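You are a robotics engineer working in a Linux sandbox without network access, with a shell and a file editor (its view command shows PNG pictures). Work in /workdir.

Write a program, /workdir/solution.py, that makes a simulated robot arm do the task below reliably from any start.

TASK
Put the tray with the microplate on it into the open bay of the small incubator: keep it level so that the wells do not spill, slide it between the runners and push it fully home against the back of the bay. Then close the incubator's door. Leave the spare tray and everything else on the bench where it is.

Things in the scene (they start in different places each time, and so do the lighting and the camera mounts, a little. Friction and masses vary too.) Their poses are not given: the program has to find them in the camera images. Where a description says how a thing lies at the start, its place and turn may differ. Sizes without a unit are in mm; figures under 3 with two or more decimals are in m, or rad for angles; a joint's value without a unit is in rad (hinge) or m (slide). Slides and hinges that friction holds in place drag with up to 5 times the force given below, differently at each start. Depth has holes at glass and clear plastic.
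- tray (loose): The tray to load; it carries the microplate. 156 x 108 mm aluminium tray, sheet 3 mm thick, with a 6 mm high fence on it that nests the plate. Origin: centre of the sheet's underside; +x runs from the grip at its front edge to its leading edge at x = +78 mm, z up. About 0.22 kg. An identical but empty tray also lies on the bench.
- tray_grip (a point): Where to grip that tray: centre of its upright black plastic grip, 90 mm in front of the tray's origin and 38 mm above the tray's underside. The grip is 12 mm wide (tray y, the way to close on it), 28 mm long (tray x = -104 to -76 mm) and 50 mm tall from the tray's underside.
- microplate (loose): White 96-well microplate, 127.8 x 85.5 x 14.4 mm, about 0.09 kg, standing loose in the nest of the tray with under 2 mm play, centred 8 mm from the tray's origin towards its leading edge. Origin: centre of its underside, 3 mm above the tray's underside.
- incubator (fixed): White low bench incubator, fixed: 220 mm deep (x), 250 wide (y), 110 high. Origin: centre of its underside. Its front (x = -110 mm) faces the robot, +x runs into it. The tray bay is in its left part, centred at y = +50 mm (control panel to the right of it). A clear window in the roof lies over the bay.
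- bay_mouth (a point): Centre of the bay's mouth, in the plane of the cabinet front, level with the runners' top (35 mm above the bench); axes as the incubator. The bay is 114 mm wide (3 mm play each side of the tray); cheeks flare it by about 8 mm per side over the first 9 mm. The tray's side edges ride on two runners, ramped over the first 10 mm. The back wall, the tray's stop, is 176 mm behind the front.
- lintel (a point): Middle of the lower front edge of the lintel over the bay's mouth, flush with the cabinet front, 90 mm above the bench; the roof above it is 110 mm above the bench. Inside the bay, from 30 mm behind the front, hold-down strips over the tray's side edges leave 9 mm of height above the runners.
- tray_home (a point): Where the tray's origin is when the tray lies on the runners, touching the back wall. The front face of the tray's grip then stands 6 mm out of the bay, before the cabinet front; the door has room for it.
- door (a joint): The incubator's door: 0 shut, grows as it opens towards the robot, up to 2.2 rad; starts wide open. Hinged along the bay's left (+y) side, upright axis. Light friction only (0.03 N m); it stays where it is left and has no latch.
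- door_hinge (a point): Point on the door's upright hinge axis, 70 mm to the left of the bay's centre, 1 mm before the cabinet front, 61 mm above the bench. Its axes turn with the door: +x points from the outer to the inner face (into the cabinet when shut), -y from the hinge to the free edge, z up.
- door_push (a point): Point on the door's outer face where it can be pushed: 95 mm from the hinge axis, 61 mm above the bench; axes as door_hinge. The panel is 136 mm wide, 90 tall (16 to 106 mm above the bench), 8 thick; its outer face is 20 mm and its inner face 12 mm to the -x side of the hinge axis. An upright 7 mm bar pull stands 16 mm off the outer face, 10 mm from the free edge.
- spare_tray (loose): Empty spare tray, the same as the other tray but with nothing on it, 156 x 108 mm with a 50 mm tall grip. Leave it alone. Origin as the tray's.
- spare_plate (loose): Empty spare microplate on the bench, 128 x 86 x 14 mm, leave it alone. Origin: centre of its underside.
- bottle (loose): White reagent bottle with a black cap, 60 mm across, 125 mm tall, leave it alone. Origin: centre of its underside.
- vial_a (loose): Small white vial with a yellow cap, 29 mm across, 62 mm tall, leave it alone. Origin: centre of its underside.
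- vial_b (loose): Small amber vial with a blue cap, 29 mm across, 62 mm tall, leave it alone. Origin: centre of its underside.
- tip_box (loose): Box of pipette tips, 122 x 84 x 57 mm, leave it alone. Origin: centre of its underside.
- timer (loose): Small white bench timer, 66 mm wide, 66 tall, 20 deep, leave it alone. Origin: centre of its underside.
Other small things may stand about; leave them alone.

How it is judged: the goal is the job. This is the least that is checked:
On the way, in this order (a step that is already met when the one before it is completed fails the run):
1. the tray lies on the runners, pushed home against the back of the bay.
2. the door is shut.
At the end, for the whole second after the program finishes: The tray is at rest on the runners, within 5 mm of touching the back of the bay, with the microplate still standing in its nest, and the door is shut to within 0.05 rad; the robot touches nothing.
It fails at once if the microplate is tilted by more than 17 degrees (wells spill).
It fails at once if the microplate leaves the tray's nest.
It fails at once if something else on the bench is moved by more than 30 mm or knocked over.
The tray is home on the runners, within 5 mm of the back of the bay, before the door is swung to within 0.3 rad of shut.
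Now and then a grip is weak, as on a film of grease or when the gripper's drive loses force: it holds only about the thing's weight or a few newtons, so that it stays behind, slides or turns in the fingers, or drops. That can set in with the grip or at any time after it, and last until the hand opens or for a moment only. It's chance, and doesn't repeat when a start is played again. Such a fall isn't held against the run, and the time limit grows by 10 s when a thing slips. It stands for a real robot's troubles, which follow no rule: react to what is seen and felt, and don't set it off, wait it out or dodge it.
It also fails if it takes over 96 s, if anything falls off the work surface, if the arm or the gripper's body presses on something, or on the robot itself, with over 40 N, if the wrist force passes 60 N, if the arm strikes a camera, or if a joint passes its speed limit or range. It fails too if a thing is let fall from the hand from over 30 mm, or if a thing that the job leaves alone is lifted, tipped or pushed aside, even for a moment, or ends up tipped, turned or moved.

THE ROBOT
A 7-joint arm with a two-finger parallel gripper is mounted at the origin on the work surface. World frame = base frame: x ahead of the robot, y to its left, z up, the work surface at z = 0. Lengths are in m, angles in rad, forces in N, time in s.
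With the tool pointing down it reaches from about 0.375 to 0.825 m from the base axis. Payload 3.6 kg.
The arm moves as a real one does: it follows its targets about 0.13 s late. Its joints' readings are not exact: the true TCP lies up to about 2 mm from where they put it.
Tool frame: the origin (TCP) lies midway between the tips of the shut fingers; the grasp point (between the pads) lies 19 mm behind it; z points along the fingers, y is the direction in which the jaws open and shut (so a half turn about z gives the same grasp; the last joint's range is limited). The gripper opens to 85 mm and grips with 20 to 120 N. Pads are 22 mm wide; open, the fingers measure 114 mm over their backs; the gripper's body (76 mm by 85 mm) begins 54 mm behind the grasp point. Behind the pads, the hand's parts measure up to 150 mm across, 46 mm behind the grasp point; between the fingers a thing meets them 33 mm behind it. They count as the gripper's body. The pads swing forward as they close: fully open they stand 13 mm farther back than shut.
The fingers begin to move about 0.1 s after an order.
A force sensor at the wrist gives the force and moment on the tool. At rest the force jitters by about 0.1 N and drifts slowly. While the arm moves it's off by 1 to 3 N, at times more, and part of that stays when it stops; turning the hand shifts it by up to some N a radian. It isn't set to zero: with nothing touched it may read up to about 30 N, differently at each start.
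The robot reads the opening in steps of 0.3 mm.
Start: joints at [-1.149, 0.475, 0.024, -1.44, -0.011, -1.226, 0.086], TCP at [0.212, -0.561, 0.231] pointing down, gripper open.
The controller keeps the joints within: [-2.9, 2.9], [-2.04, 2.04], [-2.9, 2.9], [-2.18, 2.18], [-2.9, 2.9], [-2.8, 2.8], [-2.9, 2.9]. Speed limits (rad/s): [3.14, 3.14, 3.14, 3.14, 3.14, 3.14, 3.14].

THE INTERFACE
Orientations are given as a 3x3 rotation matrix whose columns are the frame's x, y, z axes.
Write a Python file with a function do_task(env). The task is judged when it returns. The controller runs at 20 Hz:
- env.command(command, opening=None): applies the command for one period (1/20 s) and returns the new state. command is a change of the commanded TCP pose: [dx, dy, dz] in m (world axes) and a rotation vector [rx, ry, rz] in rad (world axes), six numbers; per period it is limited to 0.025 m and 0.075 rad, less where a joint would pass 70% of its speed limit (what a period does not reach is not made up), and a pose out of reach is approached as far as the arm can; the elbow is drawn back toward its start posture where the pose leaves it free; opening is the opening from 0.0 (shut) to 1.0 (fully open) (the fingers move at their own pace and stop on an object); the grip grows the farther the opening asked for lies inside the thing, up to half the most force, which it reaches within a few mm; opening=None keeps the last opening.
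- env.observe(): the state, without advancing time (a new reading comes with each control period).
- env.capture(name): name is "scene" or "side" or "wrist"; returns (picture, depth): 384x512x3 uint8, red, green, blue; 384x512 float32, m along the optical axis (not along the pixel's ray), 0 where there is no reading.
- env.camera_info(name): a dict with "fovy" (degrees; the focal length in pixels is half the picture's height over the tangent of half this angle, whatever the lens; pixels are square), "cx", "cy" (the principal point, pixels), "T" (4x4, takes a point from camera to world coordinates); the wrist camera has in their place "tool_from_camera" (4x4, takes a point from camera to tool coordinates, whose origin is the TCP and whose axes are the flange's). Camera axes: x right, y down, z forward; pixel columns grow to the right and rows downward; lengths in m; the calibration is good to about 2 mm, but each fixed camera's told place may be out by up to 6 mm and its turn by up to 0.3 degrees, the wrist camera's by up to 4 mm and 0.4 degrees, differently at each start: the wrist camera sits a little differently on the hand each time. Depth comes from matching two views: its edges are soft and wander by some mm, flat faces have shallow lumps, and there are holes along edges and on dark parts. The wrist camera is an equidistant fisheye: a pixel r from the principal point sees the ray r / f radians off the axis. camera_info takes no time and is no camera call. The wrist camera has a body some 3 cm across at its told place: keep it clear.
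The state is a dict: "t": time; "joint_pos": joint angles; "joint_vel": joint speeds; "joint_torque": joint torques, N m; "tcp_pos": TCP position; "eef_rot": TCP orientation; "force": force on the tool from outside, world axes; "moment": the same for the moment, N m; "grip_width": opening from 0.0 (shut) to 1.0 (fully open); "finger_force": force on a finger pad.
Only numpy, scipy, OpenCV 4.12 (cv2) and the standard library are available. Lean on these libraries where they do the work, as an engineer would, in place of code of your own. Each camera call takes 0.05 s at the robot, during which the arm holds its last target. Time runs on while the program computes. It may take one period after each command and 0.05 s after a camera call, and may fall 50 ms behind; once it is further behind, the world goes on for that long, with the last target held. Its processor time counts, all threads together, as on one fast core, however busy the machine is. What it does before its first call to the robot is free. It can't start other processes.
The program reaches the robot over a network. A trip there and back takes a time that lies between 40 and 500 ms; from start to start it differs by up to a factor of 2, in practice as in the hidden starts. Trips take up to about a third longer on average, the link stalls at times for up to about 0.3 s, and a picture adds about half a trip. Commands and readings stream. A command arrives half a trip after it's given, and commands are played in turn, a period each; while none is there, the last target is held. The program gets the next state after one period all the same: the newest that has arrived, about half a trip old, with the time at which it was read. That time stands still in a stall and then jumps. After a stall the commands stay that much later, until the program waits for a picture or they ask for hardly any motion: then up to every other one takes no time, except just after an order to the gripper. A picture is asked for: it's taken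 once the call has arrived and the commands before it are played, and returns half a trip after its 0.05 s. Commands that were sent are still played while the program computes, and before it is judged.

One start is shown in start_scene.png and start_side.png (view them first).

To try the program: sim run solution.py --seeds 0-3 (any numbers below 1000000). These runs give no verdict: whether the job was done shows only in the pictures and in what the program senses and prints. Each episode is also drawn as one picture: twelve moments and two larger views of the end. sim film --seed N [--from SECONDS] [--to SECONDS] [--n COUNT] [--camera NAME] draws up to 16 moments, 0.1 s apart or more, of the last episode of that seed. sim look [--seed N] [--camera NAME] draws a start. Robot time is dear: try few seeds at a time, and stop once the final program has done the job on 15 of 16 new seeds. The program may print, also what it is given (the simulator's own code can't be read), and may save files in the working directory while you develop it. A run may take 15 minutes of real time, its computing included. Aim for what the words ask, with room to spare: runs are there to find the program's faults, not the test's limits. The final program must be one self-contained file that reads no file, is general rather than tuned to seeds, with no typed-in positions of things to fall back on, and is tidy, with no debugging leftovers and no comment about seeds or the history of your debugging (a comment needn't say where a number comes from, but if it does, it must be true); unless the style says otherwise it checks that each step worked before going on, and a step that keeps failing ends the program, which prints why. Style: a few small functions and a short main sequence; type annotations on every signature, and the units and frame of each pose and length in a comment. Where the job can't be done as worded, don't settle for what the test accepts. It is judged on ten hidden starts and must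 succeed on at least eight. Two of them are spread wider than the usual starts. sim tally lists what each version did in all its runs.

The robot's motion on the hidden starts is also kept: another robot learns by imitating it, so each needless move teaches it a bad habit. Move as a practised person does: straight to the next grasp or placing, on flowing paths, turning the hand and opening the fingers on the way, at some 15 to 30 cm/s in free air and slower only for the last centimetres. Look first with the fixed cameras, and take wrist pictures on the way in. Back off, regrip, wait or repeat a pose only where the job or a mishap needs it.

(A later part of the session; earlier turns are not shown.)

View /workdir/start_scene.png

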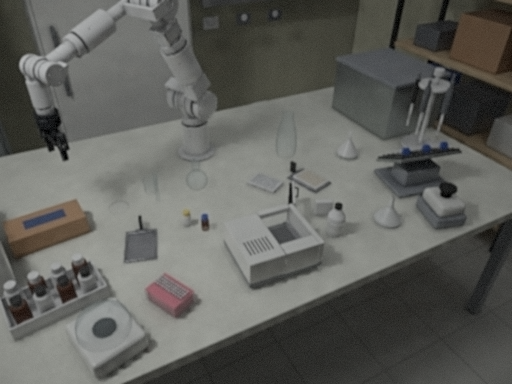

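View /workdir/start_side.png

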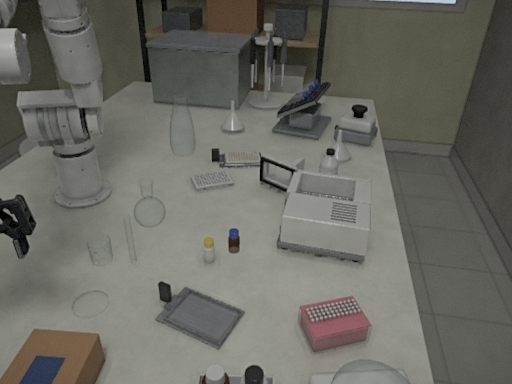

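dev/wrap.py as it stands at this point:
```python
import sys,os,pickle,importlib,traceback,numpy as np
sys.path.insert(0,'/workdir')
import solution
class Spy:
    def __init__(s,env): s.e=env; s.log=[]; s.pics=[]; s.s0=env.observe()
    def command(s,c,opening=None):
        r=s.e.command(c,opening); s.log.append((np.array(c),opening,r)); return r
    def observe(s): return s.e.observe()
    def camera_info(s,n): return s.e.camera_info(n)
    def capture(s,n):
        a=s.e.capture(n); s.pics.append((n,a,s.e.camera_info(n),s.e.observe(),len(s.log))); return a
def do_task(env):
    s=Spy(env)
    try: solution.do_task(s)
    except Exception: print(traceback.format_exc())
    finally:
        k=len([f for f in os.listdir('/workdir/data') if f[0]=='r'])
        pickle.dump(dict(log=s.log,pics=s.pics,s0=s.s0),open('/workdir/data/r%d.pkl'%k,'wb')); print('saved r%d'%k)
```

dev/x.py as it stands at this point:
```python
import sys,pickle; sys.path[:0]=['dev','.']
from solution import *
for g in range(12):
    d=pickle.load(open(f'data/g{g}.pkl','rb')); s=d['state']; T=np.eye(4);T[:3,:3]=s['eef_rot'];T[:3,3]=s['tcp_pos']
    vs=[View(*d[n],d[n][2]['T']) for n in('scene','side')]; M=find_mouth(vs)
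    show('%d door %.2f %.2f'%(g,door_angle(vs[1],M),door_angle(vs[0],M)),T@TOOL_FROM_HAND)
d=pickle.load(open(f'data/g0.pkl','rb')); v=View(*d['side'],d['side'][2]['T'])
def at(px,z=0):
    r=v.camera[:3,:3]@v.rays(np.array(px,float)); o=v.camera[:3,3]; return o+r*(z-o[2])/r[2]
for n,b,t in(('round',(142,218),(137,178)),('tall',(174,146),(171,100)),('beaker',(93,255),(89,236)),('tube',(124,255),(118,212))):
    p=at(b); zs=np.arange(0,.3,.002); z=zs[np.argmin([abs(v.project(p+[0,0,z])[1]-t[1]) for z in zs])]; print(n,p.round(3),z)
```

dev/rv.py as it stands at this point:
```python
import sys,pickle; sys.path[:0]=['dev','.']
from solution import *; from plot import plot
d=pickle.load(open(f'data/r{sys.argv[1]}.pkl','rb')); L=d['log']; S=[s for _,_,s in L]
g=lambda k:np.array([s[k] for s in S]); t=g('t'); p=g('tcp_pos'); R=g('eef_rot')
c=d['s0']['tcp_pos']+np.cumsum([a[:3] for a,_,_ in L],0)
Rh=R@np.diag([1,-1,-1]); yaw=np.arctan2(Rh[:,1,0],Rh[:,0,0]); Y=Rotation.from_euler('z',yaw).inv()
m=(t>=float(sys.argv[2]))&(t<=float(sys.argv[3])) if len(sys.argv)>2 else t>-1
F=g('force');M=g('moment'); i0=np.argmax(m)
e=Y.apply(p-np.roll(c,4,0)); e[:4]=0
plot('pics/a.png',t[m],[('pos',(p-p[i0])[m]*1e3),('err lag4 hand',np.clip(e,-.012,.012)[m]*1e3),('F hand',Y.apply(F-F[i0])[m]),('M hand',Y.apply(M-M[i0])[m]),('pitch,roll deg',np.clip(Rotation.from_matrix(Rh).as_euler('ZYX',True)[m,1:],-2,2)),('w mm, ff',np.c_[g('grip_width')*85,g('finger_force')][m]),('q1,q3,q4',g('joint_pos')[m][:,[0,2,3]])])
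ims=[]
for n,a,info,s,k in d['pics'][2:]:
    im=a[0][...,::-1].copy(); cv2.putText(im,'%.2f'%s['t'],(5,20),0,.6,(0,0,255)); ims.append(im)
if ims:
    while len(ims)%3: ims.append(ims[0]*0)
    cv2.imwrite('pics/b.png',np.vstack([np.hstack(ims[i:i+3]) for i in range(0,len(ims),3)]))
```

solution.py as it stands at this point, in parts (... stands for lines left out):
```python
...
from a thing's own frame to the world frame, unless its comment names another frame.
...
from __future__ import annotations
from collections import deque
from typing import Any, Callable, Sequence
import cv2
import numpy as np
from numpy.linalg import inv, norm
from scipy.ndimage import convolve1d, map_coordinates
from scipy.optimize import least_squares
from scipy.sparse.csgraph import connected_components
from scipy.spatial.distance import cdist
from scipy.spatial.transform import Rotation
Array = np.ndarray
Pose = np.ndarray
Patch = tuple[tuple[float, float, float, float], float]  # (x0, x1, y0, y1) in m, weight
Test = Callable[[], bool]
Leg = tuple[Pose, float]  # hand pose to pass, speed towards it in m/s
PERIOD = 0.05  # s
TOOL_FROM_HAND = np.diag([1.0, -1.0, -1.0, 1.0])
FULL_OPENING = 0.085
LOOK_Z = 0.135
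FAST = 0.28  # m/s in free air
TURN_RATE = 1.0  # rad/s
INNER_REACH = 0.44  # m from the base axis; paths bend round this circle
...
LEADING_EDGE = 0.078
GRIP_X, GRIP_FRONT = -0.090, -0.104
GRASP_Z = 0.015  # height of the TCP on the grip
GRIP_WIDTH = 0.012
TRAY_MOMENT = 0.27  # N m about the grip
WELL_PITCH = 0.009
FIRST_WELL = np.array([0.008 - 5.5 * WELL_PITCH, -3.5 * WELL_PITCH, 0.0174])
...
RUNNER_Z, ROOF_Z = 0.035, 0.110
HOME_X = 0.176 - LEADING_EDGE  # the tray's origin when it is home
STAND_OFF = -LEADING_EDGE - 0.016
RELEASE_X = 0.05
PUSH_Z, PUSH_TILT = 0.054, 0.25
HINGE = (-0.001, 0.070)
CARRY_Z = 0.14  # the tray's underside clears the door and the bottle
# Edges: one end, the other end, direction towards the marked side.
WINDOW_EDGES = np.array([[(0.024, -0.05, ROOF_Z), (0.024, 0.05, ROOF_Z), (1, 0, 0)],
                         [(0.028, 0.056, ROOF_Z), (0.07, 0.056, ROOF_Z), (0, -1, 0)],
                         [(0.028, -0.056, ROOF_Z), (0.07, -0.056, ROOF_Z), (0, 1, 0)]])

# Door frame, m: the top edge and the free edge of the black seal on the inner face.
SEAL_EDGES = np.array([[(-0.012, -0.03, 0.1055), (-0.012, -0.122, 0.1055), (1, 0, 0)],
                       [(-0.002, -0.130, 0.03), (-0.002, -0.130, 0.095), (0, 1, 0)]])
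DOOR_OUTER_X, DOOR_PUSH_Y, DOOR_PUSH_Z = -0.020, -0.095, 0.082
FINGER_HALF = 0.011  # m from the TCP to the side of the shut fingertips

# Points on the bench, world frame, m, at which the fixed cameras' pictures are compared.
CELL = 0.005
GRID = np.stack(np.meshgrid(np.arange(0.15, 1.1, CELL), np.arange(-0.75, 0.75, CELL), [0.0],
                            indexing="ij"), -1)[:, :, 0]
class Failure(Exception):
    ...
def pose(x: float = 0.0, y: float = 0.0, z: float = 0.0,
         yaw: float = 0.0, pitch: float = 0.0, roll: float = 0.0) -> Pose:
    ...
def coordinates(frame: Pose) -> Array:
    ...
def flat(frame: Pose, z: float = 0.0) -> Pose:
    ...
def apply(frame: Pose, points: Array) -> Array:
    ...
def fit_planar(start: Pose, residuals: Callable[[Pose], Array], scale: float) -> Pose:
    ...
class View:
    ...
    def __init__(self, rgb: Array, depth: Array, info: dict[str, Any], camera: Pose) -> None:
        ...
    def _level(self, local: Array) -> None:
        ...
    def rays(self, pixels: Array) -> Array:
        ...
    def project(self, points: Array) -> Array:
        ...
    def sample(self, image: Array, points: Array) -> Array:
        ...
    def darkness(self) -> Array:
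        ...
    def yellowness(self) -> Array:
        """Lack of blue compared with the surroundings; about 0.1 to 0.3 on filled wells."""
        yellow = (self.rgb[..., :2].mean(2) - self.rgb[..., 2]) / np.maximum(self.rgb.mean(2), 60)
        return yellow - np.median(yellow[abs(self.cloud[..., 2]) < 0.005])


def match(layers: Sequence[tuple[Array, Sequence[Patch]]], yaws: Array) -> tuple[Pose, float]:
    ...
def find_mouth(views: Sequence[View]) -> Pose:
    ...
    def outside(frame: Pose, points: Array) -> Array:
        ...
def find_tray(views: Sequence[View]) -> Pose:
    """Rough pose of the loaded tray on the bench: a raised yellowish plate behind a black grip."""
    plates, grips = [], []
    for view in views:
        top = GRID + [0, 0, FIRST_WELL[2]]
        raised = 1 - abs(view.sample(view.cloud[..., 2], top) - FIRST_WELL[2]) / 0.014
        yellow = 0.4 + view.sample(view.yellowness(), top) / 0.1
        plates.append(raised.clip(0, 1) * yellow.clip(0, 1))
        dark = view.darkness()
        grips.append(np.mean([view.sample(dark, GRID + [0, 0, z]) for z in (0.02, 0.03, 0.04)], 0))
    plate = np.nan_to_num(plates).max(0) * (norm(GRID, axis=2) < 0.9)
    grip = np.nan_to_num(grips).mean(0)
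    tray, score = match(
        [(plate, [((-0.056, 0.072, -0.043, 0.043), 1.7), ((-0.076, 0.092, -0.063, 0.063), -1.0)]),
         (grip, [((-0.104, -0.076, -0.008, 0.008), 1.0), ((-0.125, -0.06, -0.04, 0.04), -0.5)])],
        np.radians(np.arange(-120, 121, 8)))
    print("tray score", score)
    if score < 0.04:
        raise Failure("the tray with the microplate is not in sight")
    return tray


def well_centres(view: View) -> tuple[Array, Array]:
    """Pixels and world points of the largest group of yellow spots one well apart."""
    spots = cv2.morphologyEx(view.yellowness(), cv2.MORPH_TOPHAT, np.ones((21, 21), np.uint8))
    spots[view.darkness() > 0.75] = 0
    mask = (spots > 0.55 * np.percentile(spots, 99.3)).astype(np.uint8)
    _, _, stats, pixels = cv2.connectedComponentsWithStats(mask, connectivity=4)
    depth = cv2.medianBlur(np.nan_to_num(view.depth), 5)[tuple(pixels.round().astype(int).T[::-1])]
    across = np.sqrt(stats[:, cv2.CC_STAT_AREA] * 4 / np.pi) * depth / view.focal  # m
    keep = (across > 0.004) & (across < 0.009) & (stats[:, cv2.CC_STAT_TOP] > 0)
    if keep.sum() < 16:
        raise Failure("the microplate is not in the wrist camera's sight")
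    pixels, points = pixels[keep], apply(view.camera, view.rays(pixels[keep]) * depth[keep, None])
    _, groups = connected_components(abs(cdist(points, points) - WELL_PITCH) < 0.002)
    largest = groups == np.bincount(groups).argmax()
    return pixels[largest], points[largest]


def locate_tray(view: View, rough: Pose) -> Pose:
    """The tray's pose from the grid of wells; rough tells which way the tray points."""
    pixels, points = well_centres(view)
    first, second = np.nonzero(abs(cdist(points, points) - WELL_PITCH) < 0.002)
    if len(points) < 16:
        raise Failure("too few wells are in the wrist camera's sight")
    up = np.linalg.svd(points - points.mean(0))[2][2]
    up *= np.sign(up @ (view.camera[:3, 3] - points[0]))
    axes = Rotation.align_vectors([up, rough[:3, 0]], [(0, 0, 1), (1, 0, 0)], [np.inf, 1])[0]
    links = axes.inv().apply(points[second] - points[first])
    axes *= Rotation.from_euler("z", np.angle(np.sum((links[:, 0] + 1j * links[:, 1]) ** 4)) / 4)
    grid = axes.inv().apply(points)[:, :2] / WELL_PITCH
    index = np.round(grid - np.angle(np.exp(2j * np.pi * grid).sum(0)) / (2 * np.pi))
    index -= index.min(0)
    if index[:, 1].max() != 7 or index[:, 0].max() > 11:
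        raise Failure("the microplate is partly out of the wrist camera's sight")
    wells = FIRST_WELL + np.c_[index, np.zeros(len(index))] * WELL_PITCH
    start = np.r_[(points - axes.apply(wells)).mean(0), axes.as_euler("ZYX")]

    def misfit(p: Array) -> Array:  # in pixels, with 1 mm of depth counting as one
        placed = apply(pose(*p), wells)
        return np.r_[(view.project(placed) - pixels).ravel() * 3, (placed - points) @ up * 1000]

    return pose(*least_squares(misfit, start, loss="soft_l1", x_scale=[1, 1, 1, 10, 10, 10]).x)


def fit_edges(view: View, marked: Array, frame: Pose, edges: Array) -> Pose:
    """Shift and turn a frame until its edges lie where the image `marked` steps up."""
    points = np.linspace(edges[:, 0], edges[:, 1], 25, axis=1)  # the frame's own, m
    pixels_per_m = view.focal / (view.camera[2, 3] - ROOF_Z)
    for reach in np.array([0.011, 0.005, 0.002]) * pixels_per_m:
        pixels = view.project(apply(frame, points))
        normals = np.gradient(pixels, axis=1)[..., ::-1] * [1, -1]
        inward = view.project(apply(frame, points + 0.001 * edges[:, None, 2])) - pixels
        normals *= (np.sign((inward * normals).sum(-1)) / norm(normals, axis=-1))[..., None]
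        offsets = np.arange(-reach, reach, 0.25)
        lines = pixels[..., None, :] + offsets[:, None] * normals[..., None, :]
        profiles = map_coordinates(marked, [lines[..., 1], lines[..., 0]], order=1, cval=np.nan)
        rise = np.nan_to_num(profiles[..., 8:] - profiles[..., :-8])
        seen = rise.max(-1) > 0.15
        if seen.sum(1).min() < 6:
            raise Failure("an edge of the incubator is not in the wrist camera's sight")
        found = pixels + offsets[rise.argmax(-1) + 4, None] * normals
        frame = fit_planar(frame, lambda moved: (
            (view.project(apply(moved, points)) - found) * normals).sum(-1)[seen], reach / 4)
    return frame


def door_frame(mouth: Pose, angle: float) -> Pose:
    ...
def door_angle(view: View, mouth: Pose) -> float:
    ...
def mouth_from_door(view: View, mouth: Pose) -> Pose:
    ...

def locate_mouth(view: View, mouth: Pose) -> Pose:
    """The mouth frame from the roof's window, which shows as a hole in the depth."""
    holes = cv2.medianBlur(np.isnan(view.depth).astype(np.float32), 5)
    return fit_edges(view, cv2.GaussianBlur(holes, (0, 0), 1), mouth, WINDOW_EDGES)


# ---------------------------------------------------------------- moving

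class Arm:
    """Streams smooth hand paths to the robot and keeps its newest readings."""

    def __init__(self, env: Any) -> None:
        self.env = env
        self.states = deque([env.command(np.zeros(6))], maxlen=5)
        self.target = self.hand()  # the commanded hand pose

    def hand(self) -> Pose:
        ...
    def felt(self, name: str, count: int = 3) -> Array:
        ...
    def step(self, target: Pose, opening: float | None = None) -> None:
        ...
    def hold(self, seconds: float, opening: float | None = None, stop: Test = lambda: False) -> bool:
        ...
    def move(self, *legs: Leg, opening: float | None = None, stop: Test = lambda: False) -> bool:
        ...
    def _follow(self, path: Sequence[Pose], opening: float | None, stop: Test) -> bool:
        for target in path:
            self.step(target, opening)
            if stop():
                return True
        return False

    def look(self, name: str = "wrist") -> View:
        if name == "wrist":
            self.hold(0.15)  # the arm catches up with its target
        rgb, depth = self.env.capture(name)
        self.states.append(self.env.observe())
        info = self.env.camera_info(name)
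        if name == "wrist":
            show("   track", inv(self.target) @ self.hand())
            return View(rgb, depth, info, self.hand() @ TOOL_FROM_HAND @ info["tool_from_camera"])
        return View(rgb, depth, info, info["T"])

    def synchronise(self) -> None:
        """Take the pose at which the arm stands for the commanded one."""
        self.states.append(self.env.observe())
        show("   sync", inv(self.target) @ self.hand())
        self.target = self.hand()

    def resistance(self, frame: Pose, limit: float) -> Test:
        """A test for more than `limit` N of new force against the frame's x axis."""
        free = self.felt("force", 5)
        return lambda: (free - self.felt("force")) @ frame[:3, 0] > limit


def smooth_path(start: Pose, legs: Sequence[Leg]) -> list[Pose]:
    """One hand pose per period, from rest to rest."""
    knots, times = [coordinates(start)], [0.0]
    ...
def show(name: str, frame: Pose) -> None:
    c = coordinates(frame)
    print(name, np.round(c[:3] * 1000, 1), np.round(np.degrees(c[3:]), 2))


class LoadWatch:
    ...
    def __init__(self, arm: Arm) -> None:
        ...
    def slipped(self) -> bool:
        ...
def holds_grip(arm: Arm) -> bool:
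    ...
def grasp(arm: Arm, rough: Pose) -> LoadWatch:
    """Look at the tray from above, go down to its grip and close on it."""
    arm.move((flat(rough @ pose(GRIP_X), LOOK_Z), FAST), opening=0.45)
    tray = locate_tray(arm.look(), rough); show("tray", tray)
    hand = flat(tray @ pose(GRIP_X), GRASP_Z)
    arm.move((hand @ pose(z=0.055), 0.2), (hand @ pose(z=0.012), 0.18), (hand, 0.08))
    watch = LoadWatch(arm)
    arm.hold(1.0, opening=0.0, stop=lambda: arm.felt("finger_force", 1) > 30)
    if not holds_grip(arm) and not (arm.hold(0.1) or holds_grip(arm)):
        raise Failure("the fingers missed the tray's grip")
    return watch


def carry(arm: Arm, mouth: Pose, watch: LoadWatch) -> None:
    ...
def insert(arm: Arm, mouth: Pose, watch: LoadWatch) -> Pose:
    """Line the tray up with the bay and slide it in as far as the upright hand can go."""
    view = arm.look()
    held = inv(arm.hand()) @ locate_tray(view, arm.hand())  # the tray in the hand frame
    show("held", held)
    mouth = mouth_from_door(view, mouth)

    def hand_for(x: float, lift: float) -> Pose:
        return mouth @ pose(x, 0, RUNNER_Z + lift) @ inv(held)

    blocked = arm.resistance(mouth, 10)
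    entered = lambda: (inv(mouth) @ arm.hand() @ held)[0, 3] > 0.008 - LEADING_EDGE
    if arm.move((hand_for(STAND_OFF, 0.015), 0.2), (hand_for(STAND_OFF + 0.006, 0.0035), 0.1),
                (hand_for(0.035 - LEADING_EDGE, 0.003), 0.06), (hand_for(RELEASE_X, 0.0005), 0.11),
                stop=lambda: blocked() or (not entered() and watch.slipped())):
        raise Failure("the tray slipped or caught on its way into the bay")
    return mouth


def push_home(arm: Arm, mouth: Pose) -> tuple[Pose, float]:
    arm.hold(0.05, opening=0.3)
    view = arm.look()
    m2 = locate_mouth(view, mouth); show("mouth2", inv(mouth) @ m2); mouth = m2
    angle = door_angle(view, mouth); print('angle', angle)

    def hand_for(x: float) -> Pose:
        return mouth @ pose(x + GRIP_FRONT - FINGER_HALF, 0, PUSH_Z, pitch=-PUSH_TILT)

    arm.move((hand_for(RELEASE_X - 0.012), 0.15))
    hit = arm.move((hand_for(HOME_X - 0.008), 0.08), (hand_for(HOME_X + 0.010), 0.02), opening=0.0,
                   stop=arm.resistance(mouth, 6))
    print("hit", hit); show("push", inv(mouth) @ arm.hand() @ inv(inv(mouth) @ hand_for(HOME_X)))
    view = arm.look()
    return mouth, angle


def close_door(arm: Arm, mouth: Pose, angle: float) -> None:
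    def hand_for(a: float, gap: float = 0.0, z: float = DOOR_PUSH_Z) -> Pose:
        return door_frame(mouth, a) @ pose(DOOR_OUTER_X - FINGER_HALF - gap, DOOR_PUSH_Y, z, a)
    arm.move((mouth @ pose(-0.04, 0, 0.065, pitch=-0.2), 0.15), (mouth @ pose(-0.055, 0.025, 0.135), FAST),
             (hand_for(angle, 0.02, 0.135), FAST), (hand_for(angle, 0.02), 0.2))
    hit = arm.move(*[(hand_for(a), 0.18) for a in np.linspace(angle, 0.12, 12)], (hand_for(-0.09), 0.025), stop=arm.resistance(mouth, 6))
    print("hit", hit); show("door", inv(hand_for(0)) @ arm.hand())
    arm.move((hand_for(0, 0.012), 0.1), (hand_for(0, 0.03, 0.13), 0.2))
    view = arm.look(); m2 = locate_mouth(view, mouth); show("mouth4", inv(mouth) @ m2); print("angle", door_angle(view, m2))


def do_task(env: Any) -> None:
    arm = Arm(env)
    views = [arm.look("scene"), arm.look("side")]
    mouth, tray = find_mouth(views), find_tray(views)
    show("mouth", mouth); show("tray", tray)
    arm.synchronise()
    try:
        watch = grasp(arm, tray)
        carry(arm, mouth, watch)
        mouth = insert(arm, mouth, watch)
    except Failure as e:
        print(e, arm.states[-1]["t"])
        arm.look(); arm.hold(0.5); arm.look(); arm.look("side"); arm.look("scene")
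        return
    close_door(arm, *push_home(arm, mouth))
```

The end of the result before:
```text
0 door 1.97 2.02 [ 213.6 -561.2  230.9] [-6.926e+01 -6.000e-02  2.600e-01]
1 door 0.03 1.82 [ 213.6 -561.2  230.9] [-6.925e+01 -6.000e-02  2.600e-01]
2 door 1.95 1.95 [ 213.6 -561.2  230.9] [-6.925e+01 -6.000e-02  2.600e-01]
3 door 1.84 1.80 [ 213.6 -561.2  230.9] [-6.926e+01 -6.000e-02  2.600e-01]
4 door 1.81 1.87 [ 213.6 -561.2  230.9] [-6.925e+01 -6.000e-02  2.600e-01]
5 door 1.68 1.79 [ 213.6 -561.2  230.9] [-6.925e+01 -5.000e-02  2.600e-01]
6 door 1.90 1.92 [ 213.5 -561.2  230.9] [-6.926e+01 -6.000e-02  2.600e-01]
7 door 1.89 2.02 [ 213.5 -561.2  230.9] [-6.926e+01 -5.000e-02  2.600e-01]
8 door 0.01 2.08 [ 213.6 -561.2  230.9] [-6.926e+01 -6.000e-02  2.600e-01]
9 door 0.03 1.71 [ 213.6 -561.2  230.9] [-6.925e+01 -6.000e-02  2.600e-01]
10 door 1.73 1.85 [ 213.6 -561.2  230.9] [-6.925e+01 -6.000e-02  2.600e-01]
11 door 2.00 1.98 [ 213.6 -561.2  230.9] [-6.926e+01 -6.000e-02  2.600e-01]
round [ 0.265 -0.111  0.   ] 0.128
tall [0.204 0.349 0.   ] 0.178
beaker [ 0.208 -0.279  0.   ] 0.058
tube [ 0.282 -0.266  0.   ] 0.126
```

```bash
cd /workdir; python - <<'E'
s=open('solution.py').read()
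def rep(a,b,n=1):
    global s
    assert s.count(a)>=1,a
    s=s.replace(a,b)
def sec(a,b,new):
    global s
    i=s.index(a); j=s.index(b,i) if b else len(s); s=s[:i]+new+s[j:]
rep('''        """Lack of blue compared with the surroundings; about 0.1 to 0.3 on filled wells."""
        yellow = (self.rgb[..., :2].mean(2) - self.rgb[..., 2]) / np.maximum(self.rgb.mean(2), 60)
        return yellow - np.median(yellow[abs(self.cloud[..., 2]) < 0.005])''','''        """Lack of blue: about 0 on grey things, 0.1 to 0.3 on filled wells."""
        return (self.rgb[..., :2].mean(2) - self.rgb[..., 2]) / np.maximum(self.rgb.mean(2), 60)''')
rep('''        yellow = 0.4 + view.sample(view.yellowness(), top) / 0.1
''','''        tint = view.yellowness()
        yellow = 0.4 + view.sample(tint - np.median(tint[abs(view.cloud[..., 2]) < 0.005]), top) / 0.1
''')
rep("def well_centres(view: View) ->","def well_centres(view: View, rough: Pose) ->")
rep('''    across = np.sqrt(''','''    rays, camera = view.rays(pixels), inv(rough) @ view.camera
    on_plate = (FIRST_WELL[2] - camera[2, 3]) / (rays @ camera[2, :3])
    depth = np.where(depth > 0, depth, on_plate)  # there is no depth behind the roof's window
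    across = np.sqrt(''')
rep("view.rays(pixels[keep]) * depth[keep, None]","rays[keep] * depth[keep, None]")
rep("well_centres(view)\n","well_centres(view, rough)\n")
rep("[(-0.002, -0.130, 0.03), (-0.002, -0.130, 0.095), (0, 1, 0)]])","[(-0.009, -0.130, 0.104), (-0.003, -0.130, 0.104), (0, 1, 0)]])")
rep("np.array([0.011, 0.005, 0.002])","np.array([0.011, 0.011, 0.004, 0.002])")
rep('''        if seen.sum(1).min() < 6:
            raise Failure("an edge of the incubator is not in the wrist camera's sight")
        found''','''        found''')
rep('''        frame = fit_planar(frame, lambda moved: (
            (view.project(apply(moved, points)) - found) * normals).sum(-1)[seen], reach / 4)
''','''        frame = fit_planar(frame, lambda moved: seen.ravel() * (
            (view.project(apply(moved, points)) - found) * normals).sum(-1).ravel(), reach / 4)
    if seen.sum(1).min() < 6:
        raise Failure("an edge of the incubator is not in the wrist camera's sight")
''')
rep('''# ---------------------------------------------------------------- moving
''','''def mount_error(view: View, hand: Pose, opening: float) -> Array:
    """By how much (hand frame, m) the wrist camera misplaces the front faces of the open pads."""
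    x, y, z = apply(inv(hand), view.cloud.reshape(-1, 3)).T
    outwards = abs(y) - opening * FULL_OPENING / 2
    pads = (abs(outwards - 0.004) < 0.009) & (abs(z - 0.024) < 0.008) & (abs(x - FINGER_HALF) < 0.008)
    front = np.percentile(x[pads], 75)
    faces = pads & (x > front - 0.0015)
    middle = (np.median(y[faces & (y > 0)]) + np.median(y[faces & (y < 0)])) / 2
    return np.array([front - FINGER_HALF, middle, 0.0])


# ---------------------------------------------------------------- moving
''')
rep('''deque([env.command(np.zeros(6))], maxlen=5)
        self.target = self.hand()  # the commanded hand pose
''','''deque([env.observe()], maxlen=5)
        self.target = flat(self.hand(), self.hand()[2, 3])  # the commanded hand pose
        self.camera_shift = np.zeros(3)  # correction to the wrist camera's place, hand frame, m
''')
rep('''        for target in path:
            self.step(target, opening)
''','''        for target in path:
            creeping = 0 < norm(target[:3, 3] - self.target[:3, 3]) < 2 * CREEP * PERIOD
            self.step(target, opening)
            while creeping and self.states[-1]["t"] == self.states[-2]["t"]:
                self.step(self.target)  # the link is stalled: don't feel one's way blind
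''')
sec("    def look(","    def resistance",'''    def look(self, name: str = "wrist") -> View:
        rgb, depth = self.env.capture(name)
        self.states.append(self.env.observe())
        info = self.env.camera_info(name)
        if name != "wrist":
            return View(rgb, depth, info, info["T"])
        show("   track", inv(self.target) @ self.hand())
        tool = self.hand() @ pose(*self.camera_shift) @ TOOL_FROM_HAND
        return View(rgb, depth, info, tool @ info["tool_from_camera"])

    def settle_and_look(self, opening: float | None = None) -> View:
        self.hold(0.15, opening)
        return self.look()

    def ease_off(self) -> None:
        """Take back the part of the target that a contact keeps the hand from reaching."""
        eased = self.target.copy()
        eased[:3, 3] = self.hand()[:3, 3]
        self.step(eased)

''')
rep("FAST = ","CREEP = 0.016  # m/s towards a contact\nFAST = ")
rep("locate_tray(arm.look(), rough)","locate_tray(arm.settle_and_look(), rough)")
rep('''    view = arm.look()
    held''','''    view = arm.settle_and_look()
    held''')
rep('''    arm.hold(0.05, opening=0.3)
    view = arm.look()''','''    view = arm.settle_and_look(opening=0.3)''')
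rep("(hand_for(HOME_X - 0.008), 0.08), (hand_for(HOME_X + 0.010), 0.02)","(hand_for(HOME_X - 0.005), 0.08), (hand_for(HOME_X + 0.007), CREEP)")
rep("stop=arm.resistance(mouth, 6))\n    print(\"hit\", hit); show(\"push\"","stop=arm.resistance(mouth, 5))\n    print(\"hit\", hit); show(\"push\"")
rep('''    view = arm.look()
    return mouth, angle''','''    arm.ease_off()
    view = arm.look()
    m2 = locate_mouth(view, mouth); show("mouth3", inv(mouth) @ m2); home = m2 @ pose(HOME_X, 0, RUNNER_Z)
    show("home", inv(home) @ locate_tray(view, home))
    return mouth, angle''')
rep("np.linspace(angle, 0.12, 12)], (hand_for(-0.09), 0.025), stop=arm.resistance(mouth, 6))","np.linspace(angle, 0.08, 12)], (hand_for(-0.06), CREEP), stop=arm.resistance(mouth, 5))")
rep('''    arm.move((hand_for(0, 0.012), 0.1)''','''    arm.ease_off()
    arm.move((hand_for(0, 0.012), 0.1)''')
rep("view = arm.look(); m2","view = arm.settle_and_look(); m2")
rep("    arm.synchronise()\n","    arm.camera_shift = -mount_error(arm.look(), arm.hand(), arm.felt('grip_width')); print('shift', arm.camera_shift*1e3)\n")
rep("print(name, np.round(c[:3] * 1000, 1), np.round(np.degrees(c[3:]), 2))","print(name, '%.1f %.1f %.1f | %.2f %.2f %.2f' % (*c[:3] * 1000, *np.degrees(c[3:])))")
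open('solution.py','w').write(s)
E
cat > dev/x.py <<'E'
import sys,pickle; sys.path[:0]=['dev','.']
from solution import *
def V(p):
    n,a,info,s,k=p; T=np.eye(4);T[:3,:3]=s['eef_rot'];T[:3,3]=s['tcp_pos']; return View(*a,info,T@info['tool_from_camera'])
d=pickle.load(open('data/r0.pkl','rb')); M=pose(.6311,-.0015,0,np.radians(-11.28))
mouth_from_door(V(d['pics'][-2]),M); v=V(d['pics'][-1]); show('m',inv(M)@locate_mouth(v,M))
d=pickle.load(open('data/r1.pkl','rb')); M=pose(.6395,.0362,0,np.radians(-5.04))
for dx,dy in((0,0),(.007,.006),(-.007,.007),(.007,-.005),(-.007,-.005)): show('',inv(M)@mouth_from_door(V(d['pics'][3]),M@pose(dx,dy)))
v=V(d['pics'][5]); m=locate_mouth(v,M); show('m',inv(M)@m); h=m@pose(HOME_X,0,RUNNER_Z); show('home',inv(h)@locate_tray(v,h))
for g in range(12):
    d=pickle.load(open(f'data/g{g}.pkl','rb')); s=d['state']; T=np.eye(4);T[:3,:3]=s['eef_rot'];T[:3,3]=s['tcp_pos']
    print(mount_error(V(('',d['wrist'][:2],d['wrist'][2],s,0)),T@TOOL_FROM_HAND,1.).round(4))
E
python dev/x.py | grep -v ^door && sim run dev/wrap.py --seeds 1-4
```

```text
m 3.7 -0.9 0.0 | 0.83 0.00 0.00
 0.3 3.3 0.0 | -0.00 0.00 0.00
 0.2 3.3 0.0 | -0.00 0.00 0.00
 0.3 3.4 0.0 | -0.00 0.00 0.00
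 0.2 3.3 0.0 | -0.00 0.00 0.00
 0.2 3.3 0.0 | -0.00 0.00 0.00
m 2.2 3.0 0.0 | 0.32 0.00 0.00
home -0.4 -1.7 -0.2 | -0.08 0.16 0.05
[-0.001  -0.0015  0.    ]
[-0.0005  0.0034  0.    ]
[-0.0028  0.0002  0.    ]
[ 0.0008 -0.0001  0.    ]
[0.0013 0.0001 0.    ]
[ 0.0032 -0.      0.    ]
[ 0.0005 -0.0011  0.    ]
[0.0008 0.0021 0.    ]
[-0.0001  0.0025  0.    ]
[-0.0003 -0.0009  0.    ]
[-0.0014  0.0025  0.    ]
[-0.0022  0.      0.    ]
seed 1: ran (20.43 s, 0.23 s of it while the program computed)
  peaks (forces smoothed over 0.04 s; joint_speed as a share of its limit): {'wrist_N': 17.88, 'joint_speed': 0.37}
  printed:
    tray score 0.2587370276451111
    mouth 611.9 23.0 0.0 | 10.37 0.00 0.00
    tray 585.0 255.0 0.0 | 0.00 0.00 0.00
       track 0.0 -0.0 0.1 | -0.00 -0.06 0.26
    shift [ 0.46919243 -3.39974115 -0.        ]
       track -1.0 -3.0 1.1 | -0.33 -0.09 -0.12
    tray 578.6 260.9 0.1 | -1.95 0.01 -0.06
       track -0.4 2.9 1.2 | 0.38 -0.08 0.01
    held 90.6 0.4 -15.0 | 0.02 0.12 -0.00
    door -3.6 4.0 0.0 | -107.79 0.00 0.00
       track -1.2 -0.0 0.8 | -0.04 -0.09 -0.02
    mouth2 2.9 -2.9 0.0 | 0.37 0.00 0.00
    angle 1.899999999999999
    hit True
    push 0.6 0.3 0.0 | -0.07 0.20 0.04
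       track -0.0 0.0 -0.2 | -0.03 0.30 -0.01
    mouth3 -1.1 0.4 0.0 | 0.28 0.00 0.00
    home -0.4 2.4 0.0 | -0.63 -0.06 -0.05
    hit True
    door -0.5 -1.9 0.4 | -0.20 0.29 -0.01
       track -1.8 0.7 0.2 | -0.03 0.04 0.01
    mouth4 -1.0 0.7 0.0 | 0.01 0.00 0.00
    angle -5.551115123125783e-17
    saved r4
seed 2: ran (21.33 s, 0.32 s of it while the program computed)
  peaks (forces smoothed over 0.04 s; joint_speed as a share of its limit): {'wrist_N': 17.35, 'joint_speed': 0.4}
  printed:
    tray score 0.24590054154396057
    mouth 614.1 2.4 0.0 | -9.42 0.00 0.00
    tray 505.0 310.0 0.0 | -40.00 0.00 0.00
       track 0.0 -0.0 0.1 | -0.00 -0.07 0.26
    shift [ 2.8053381  -0.67080104 -0.        ]
       track -0.3 -1.7 1.3 | -0.16 -0.13 0.08
    tray 510.1 310.0 0.5 | -37.08 -0.13 -0.02
       track -1.5 1.6 1.4 | 0.24 -0.08 0.05
    held 89.9 -1.2 -13.5 | -0.29 0.05 -0.04
    door -1.1 -2.5 0.0 | -114.78 0.00 0.00
       track -1.3 -2.6 0.5 | -0.24 -0.02 -0.00
    mouth2 2.0 -2.7 0.0 | 0.35 0.00 0.00
    angle 2.0199999999999987
    hit True
    push 0.3 0.1 0.2 | 0.07 0.11 -0.04
       track 0.1 0.8 -0.4 | -0.06 0.23 -0.02
    mouth3 -0.5 0.1 0.0 | -0.38 0.00 0.00
    home -0.1 0.6 0.6 | -0.44 -0.64 -0.09
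    hit True
    door -0.8 -0.4 0.3 | -0.03 0.28 -0.05
       track -2.0 0.5 0.1 | 0.00 0.05 0.00
    mouth4 -0.1 -1.6 0.0 | -0.39 0.00 0.00
    angle -5.551115123125783e-17
    saved r5
seed 3: ran (20.91 s, 0.29 s of it while the program computed)
  peaks (forces smoothed over 0.04 s; joint_speed as a share of its limit): {'wrist_N': 19.47, 'joint_speed': 0.38}
  printed:
    tray score 0.3149765431880951
    mouth 596.8 -21.4 0.0 | 0.62 0.00 0.00
    tray 525.0 260.0 0.0 | -16.00 0.00 0.00
       track 0.1 -0.0 0.1 | -0.00 -0.07 0.26
    shift [-0.82853131  0.05702711 -0.        ]
       track -1.0 -1.6 1.1 | -0.17 -0.14 -0.01
    tray 522.9 266.1 0.3 | -13.29 0.00 0.00
       track -1.0 1.2 1.4 | 0.14 -0.10 0.02
    held 91.3 -0.4 -14.3 | 0.10 0.12 -0.07
    door -7.5 -5.4 0.0 | -110.86 0.00 0.00
       track -1.2 -0.2 0.8 | 0.04 -0.08 -0.01
    mouth2 3.9 -2.9 0.0 | 1.54 0.00 0.00
    angle 1.979999999999999
    hit True
    push 0.6 -1.0 0.1 | -0.17 0.17 0.03
       track -0.1 0.1 -0.4 | -0.06 0.32 -0.01
    mouth3 -1.1 0.4 0.0 | 0.23 0.00 0.00
    home -0.4 1.9 0.3 | -0.18 -0.34 0.02
    hit True
    door -0.7 -0.9 0.4 | -0.01 0.23 0.01
       track -1.8 1.6 0.1 | 0.08 0.05 0.04
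    mouth4 -0.9 0.4 0.0 | -0.03 0.00 0.00
    angle -0.01000000000000005
    saved r3
seed 4: ran (10.73 s, 0.2 s of it while the program computed)
  peaks (forces smoothed over 0.04 s; joint_speed as a share of its limit): {'wrist_N': 4.82, 'joint_speed': 0.54}
  printed:
    tray score 0.21860045194625854
    mouth 649.7 15.7 0.0 | -9.16 0.00 0.00
    tray 590.0 260.0 0.0 | -8.00 0.00 0.00
       track 0.0 -0.0 0.1 | -0.01 -0.07 0.26
    shift [-1.25365146 -0.2952824  -0.        ]
       track -0.6 -2.8 1.2 | -0.30 -0.12 -0.11
    tray 592.6 264.8 0.3 | -9.47 -0.05 0.04
    the tray slipped in the fingers 8.2
       track 0.7 0.7 2.2 | -0.90 -0.11 -0.13
       track -1.8 -0.4 1.0 | -0.09 -0.05 0.03
    saved r2
seed 1 drawn, picture: /workdir/pics/film_19_1.png
seed 2 drawn, picture: /workdir/pics/film_19_2.png
seed 3 drawn, picture: /workdir/pics/film_19_3.png
seed 4 drawn, picture: /workdir/pics/film_19_4.png
4 run
```

```bash
cd /workdir; sed -i "s/k=len(.*/k=os.getpid()/" dev/wrap.py; sed -i "s/d\['pics'\]\[2:\]/d['pics'][3:]/" dev/rv.py; python dev/rv.py 2 5 99; sim film --seed 4 --from 7.4 --to 9 --n 12 --camera side; sim tally
```

View /workdir/pics/a.png

View /workdir/pics/b.png

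```text
picture: /workdir/pics/part_0_4.png
version 1, dev/grab.py: 1 runs, on seeds 0; peak wrist force 0 N, highest fall 0 mm, largest shift of a thing to be left alone 0 mm
version 2, dev/grab.py: 11 runs, on seeds 1-11; peak wrist force 0 N, highest fall 0 mm, largest shift of a thing to be left alone 0 mm
version 3, dev/explore.py: 1 runs, on seeds 0; peak wrist force 2 N, highest fall 0 mm, largest shift of a thing to be left alone 0 mm
version 4, dev/wrap.py: 6 runs, on seeds 0-5; peak wrist force 35 N, highest fall 8 mm, largest shift of a thing to be left alone 0 mm
The program as it stands hasn't run.
```

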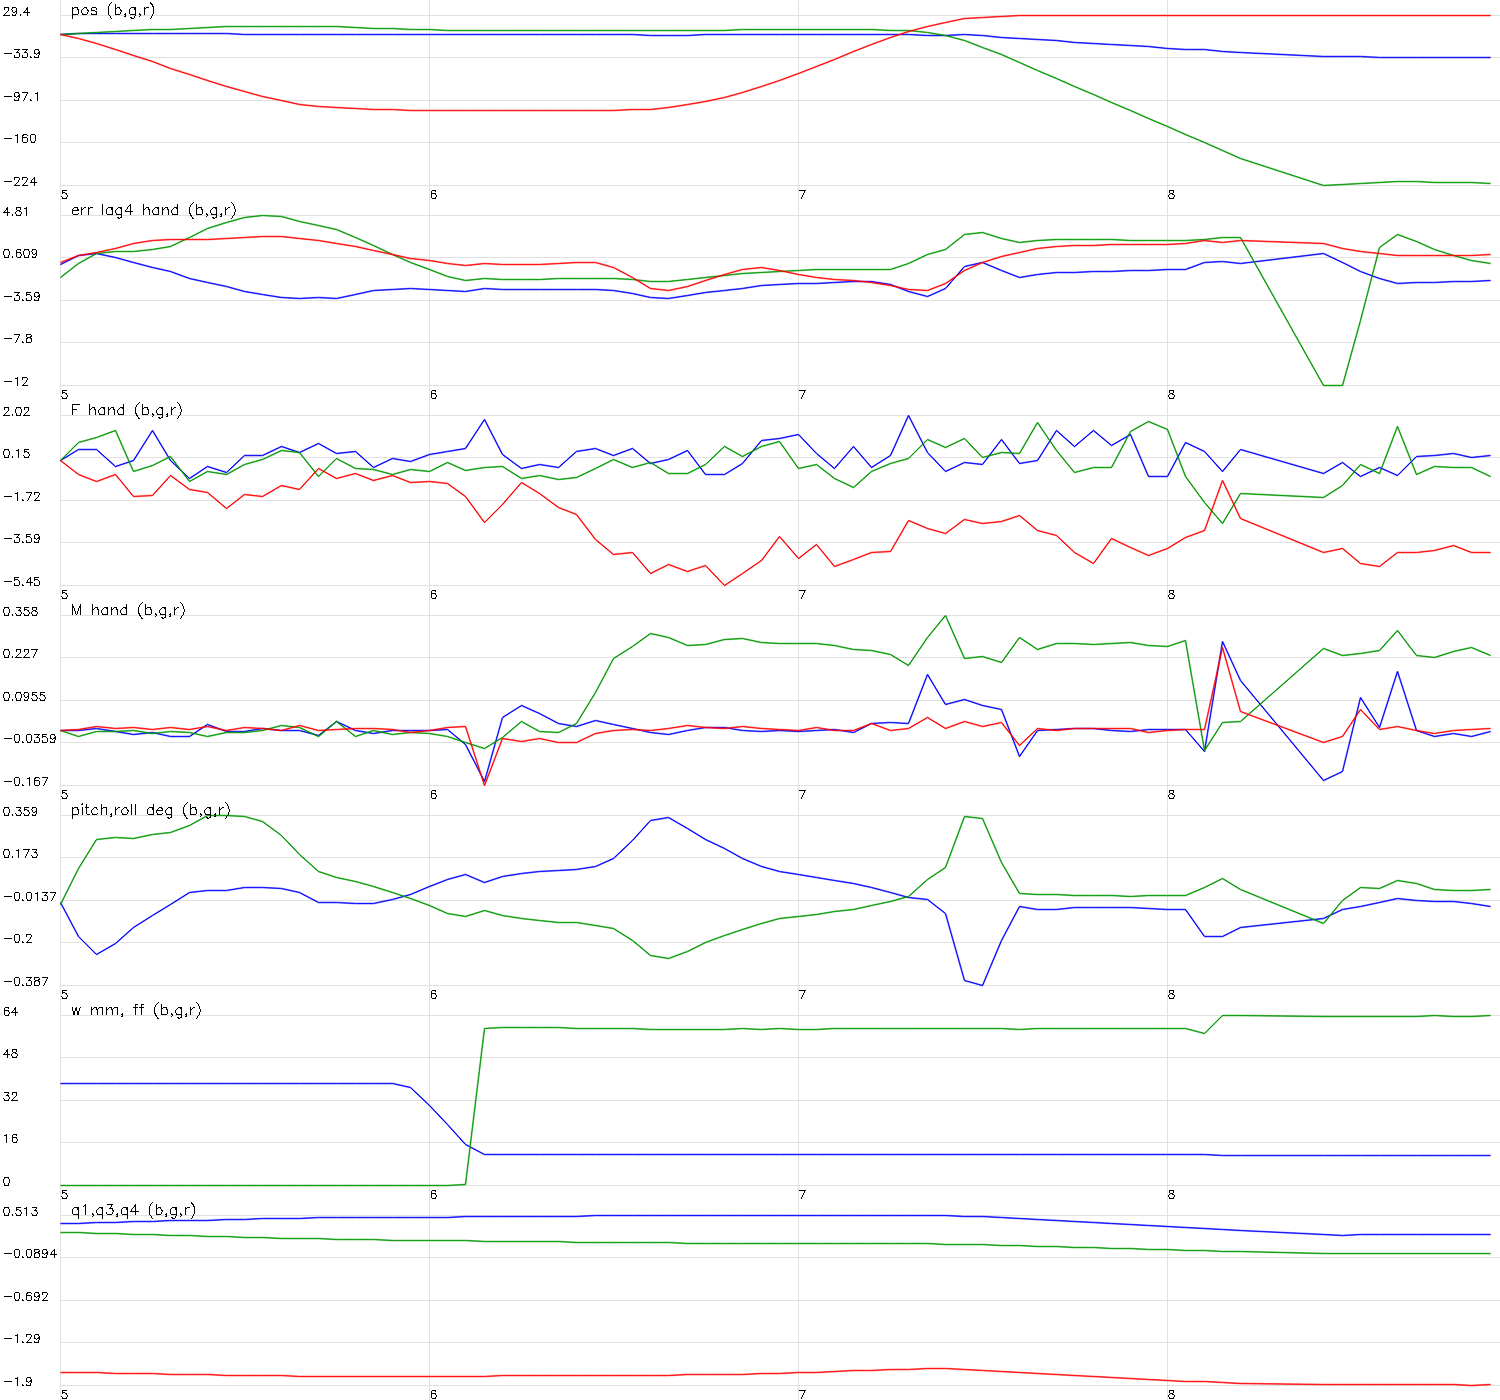

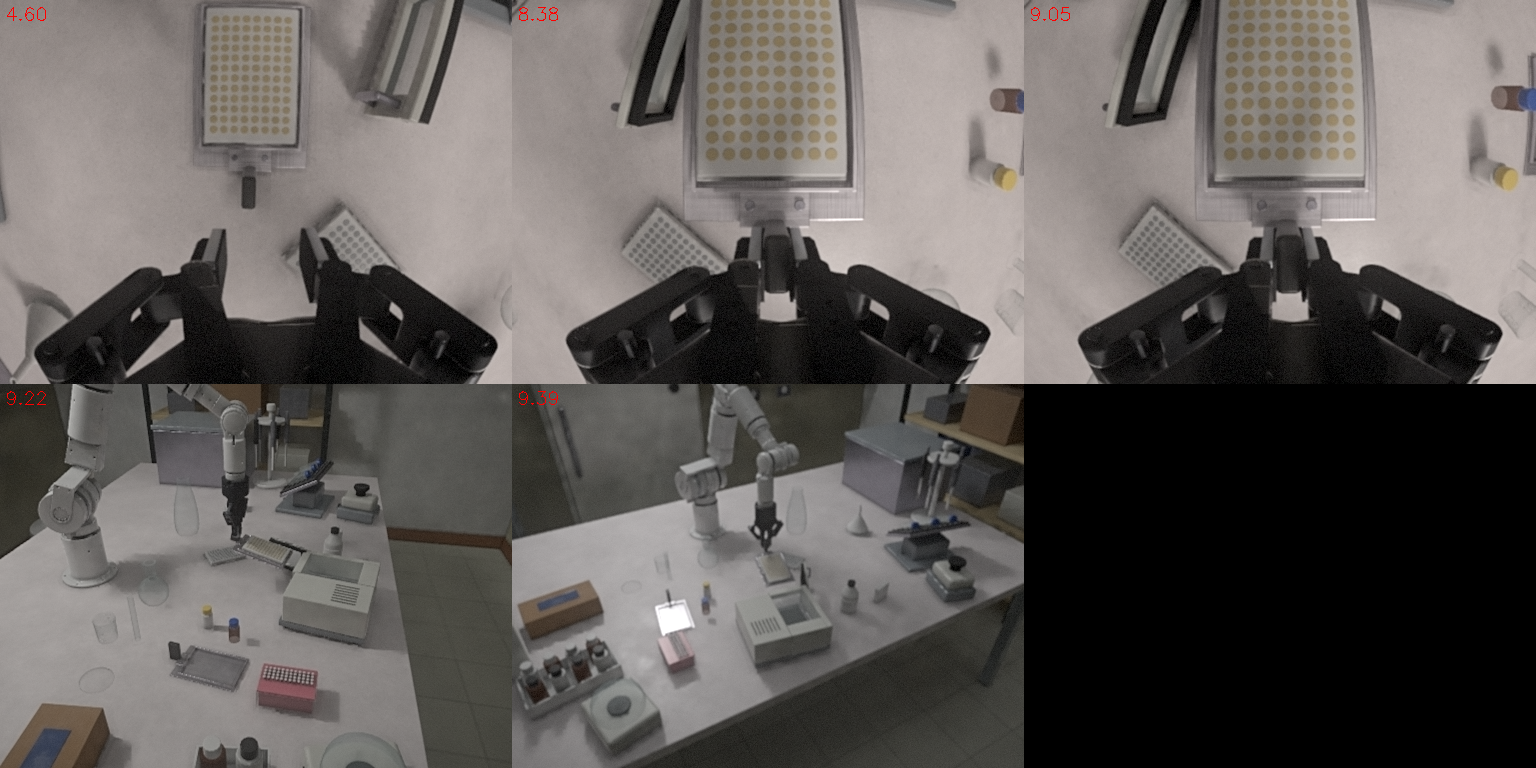

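View /workdir/pics/part_0_4.png

```bash
cd /workdir; cat > dev/x.py <<'E'
import sys,pickle; sys.path[:0]=['dev','.']
from solution import *
def H(p):
    s=p[3]; T=np.eye(4);T[:3,:3]=s['eef_rot'];T[:3,3]=s['tcp_pos']; return T@TOOL_FROM_HAND
def V(p): return View(*p[1],p[2],H(p)@TOOL_FROM_HAND@p[2]['tool_from_camera'])
if __name__=='__main__':
  d=pickle.load(open('data/r2.pkl','rb'))
  for p in d['pics'][4:6]:
    T=locate_tray(V(p),H(p)); show('held',inv(H(p))@T); print(apply(inv(H(p))@T,np.array([-.09,0,.034])))
E
python dev/x.py; python dev/rv.py 3 8 99
```

View /workdir/pics/a.png

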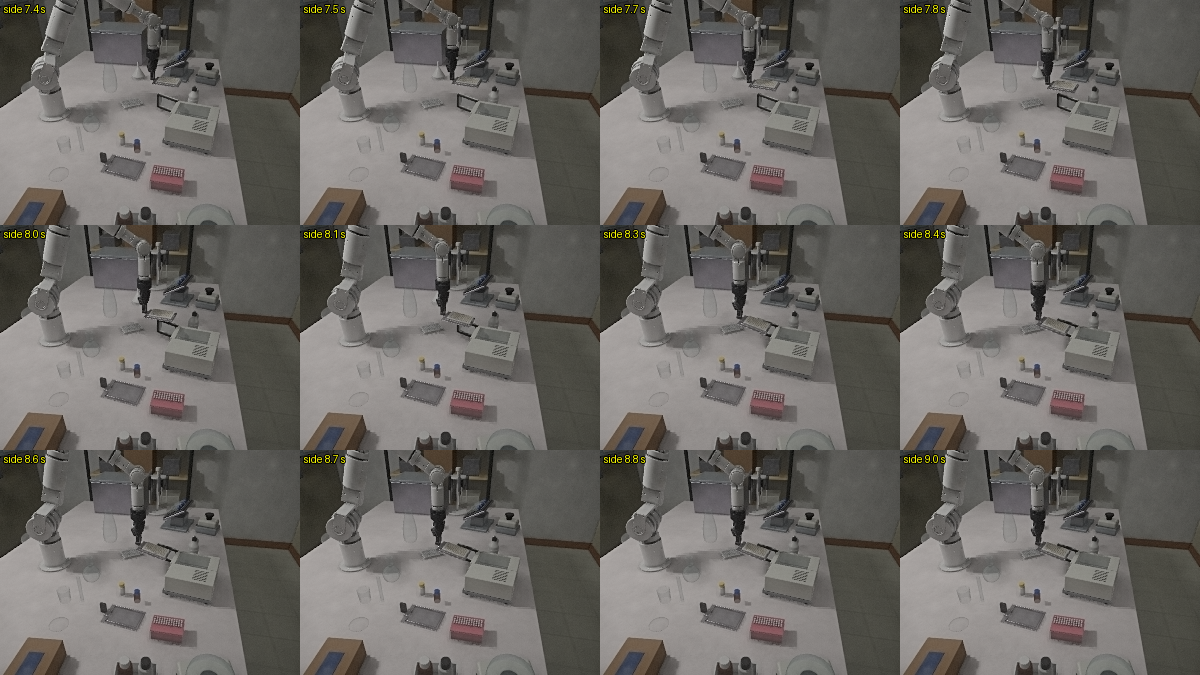

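```text
held 84.4 2.8 -35.7 | 0.29 12.14 0.12
[0.00361171 0.00232022 0.01643107]
held 84.6 -1.1 -35.6 | 0.26 12.17 -0.04
[ 0.00376716 -0.00141968  0.01658399]
```

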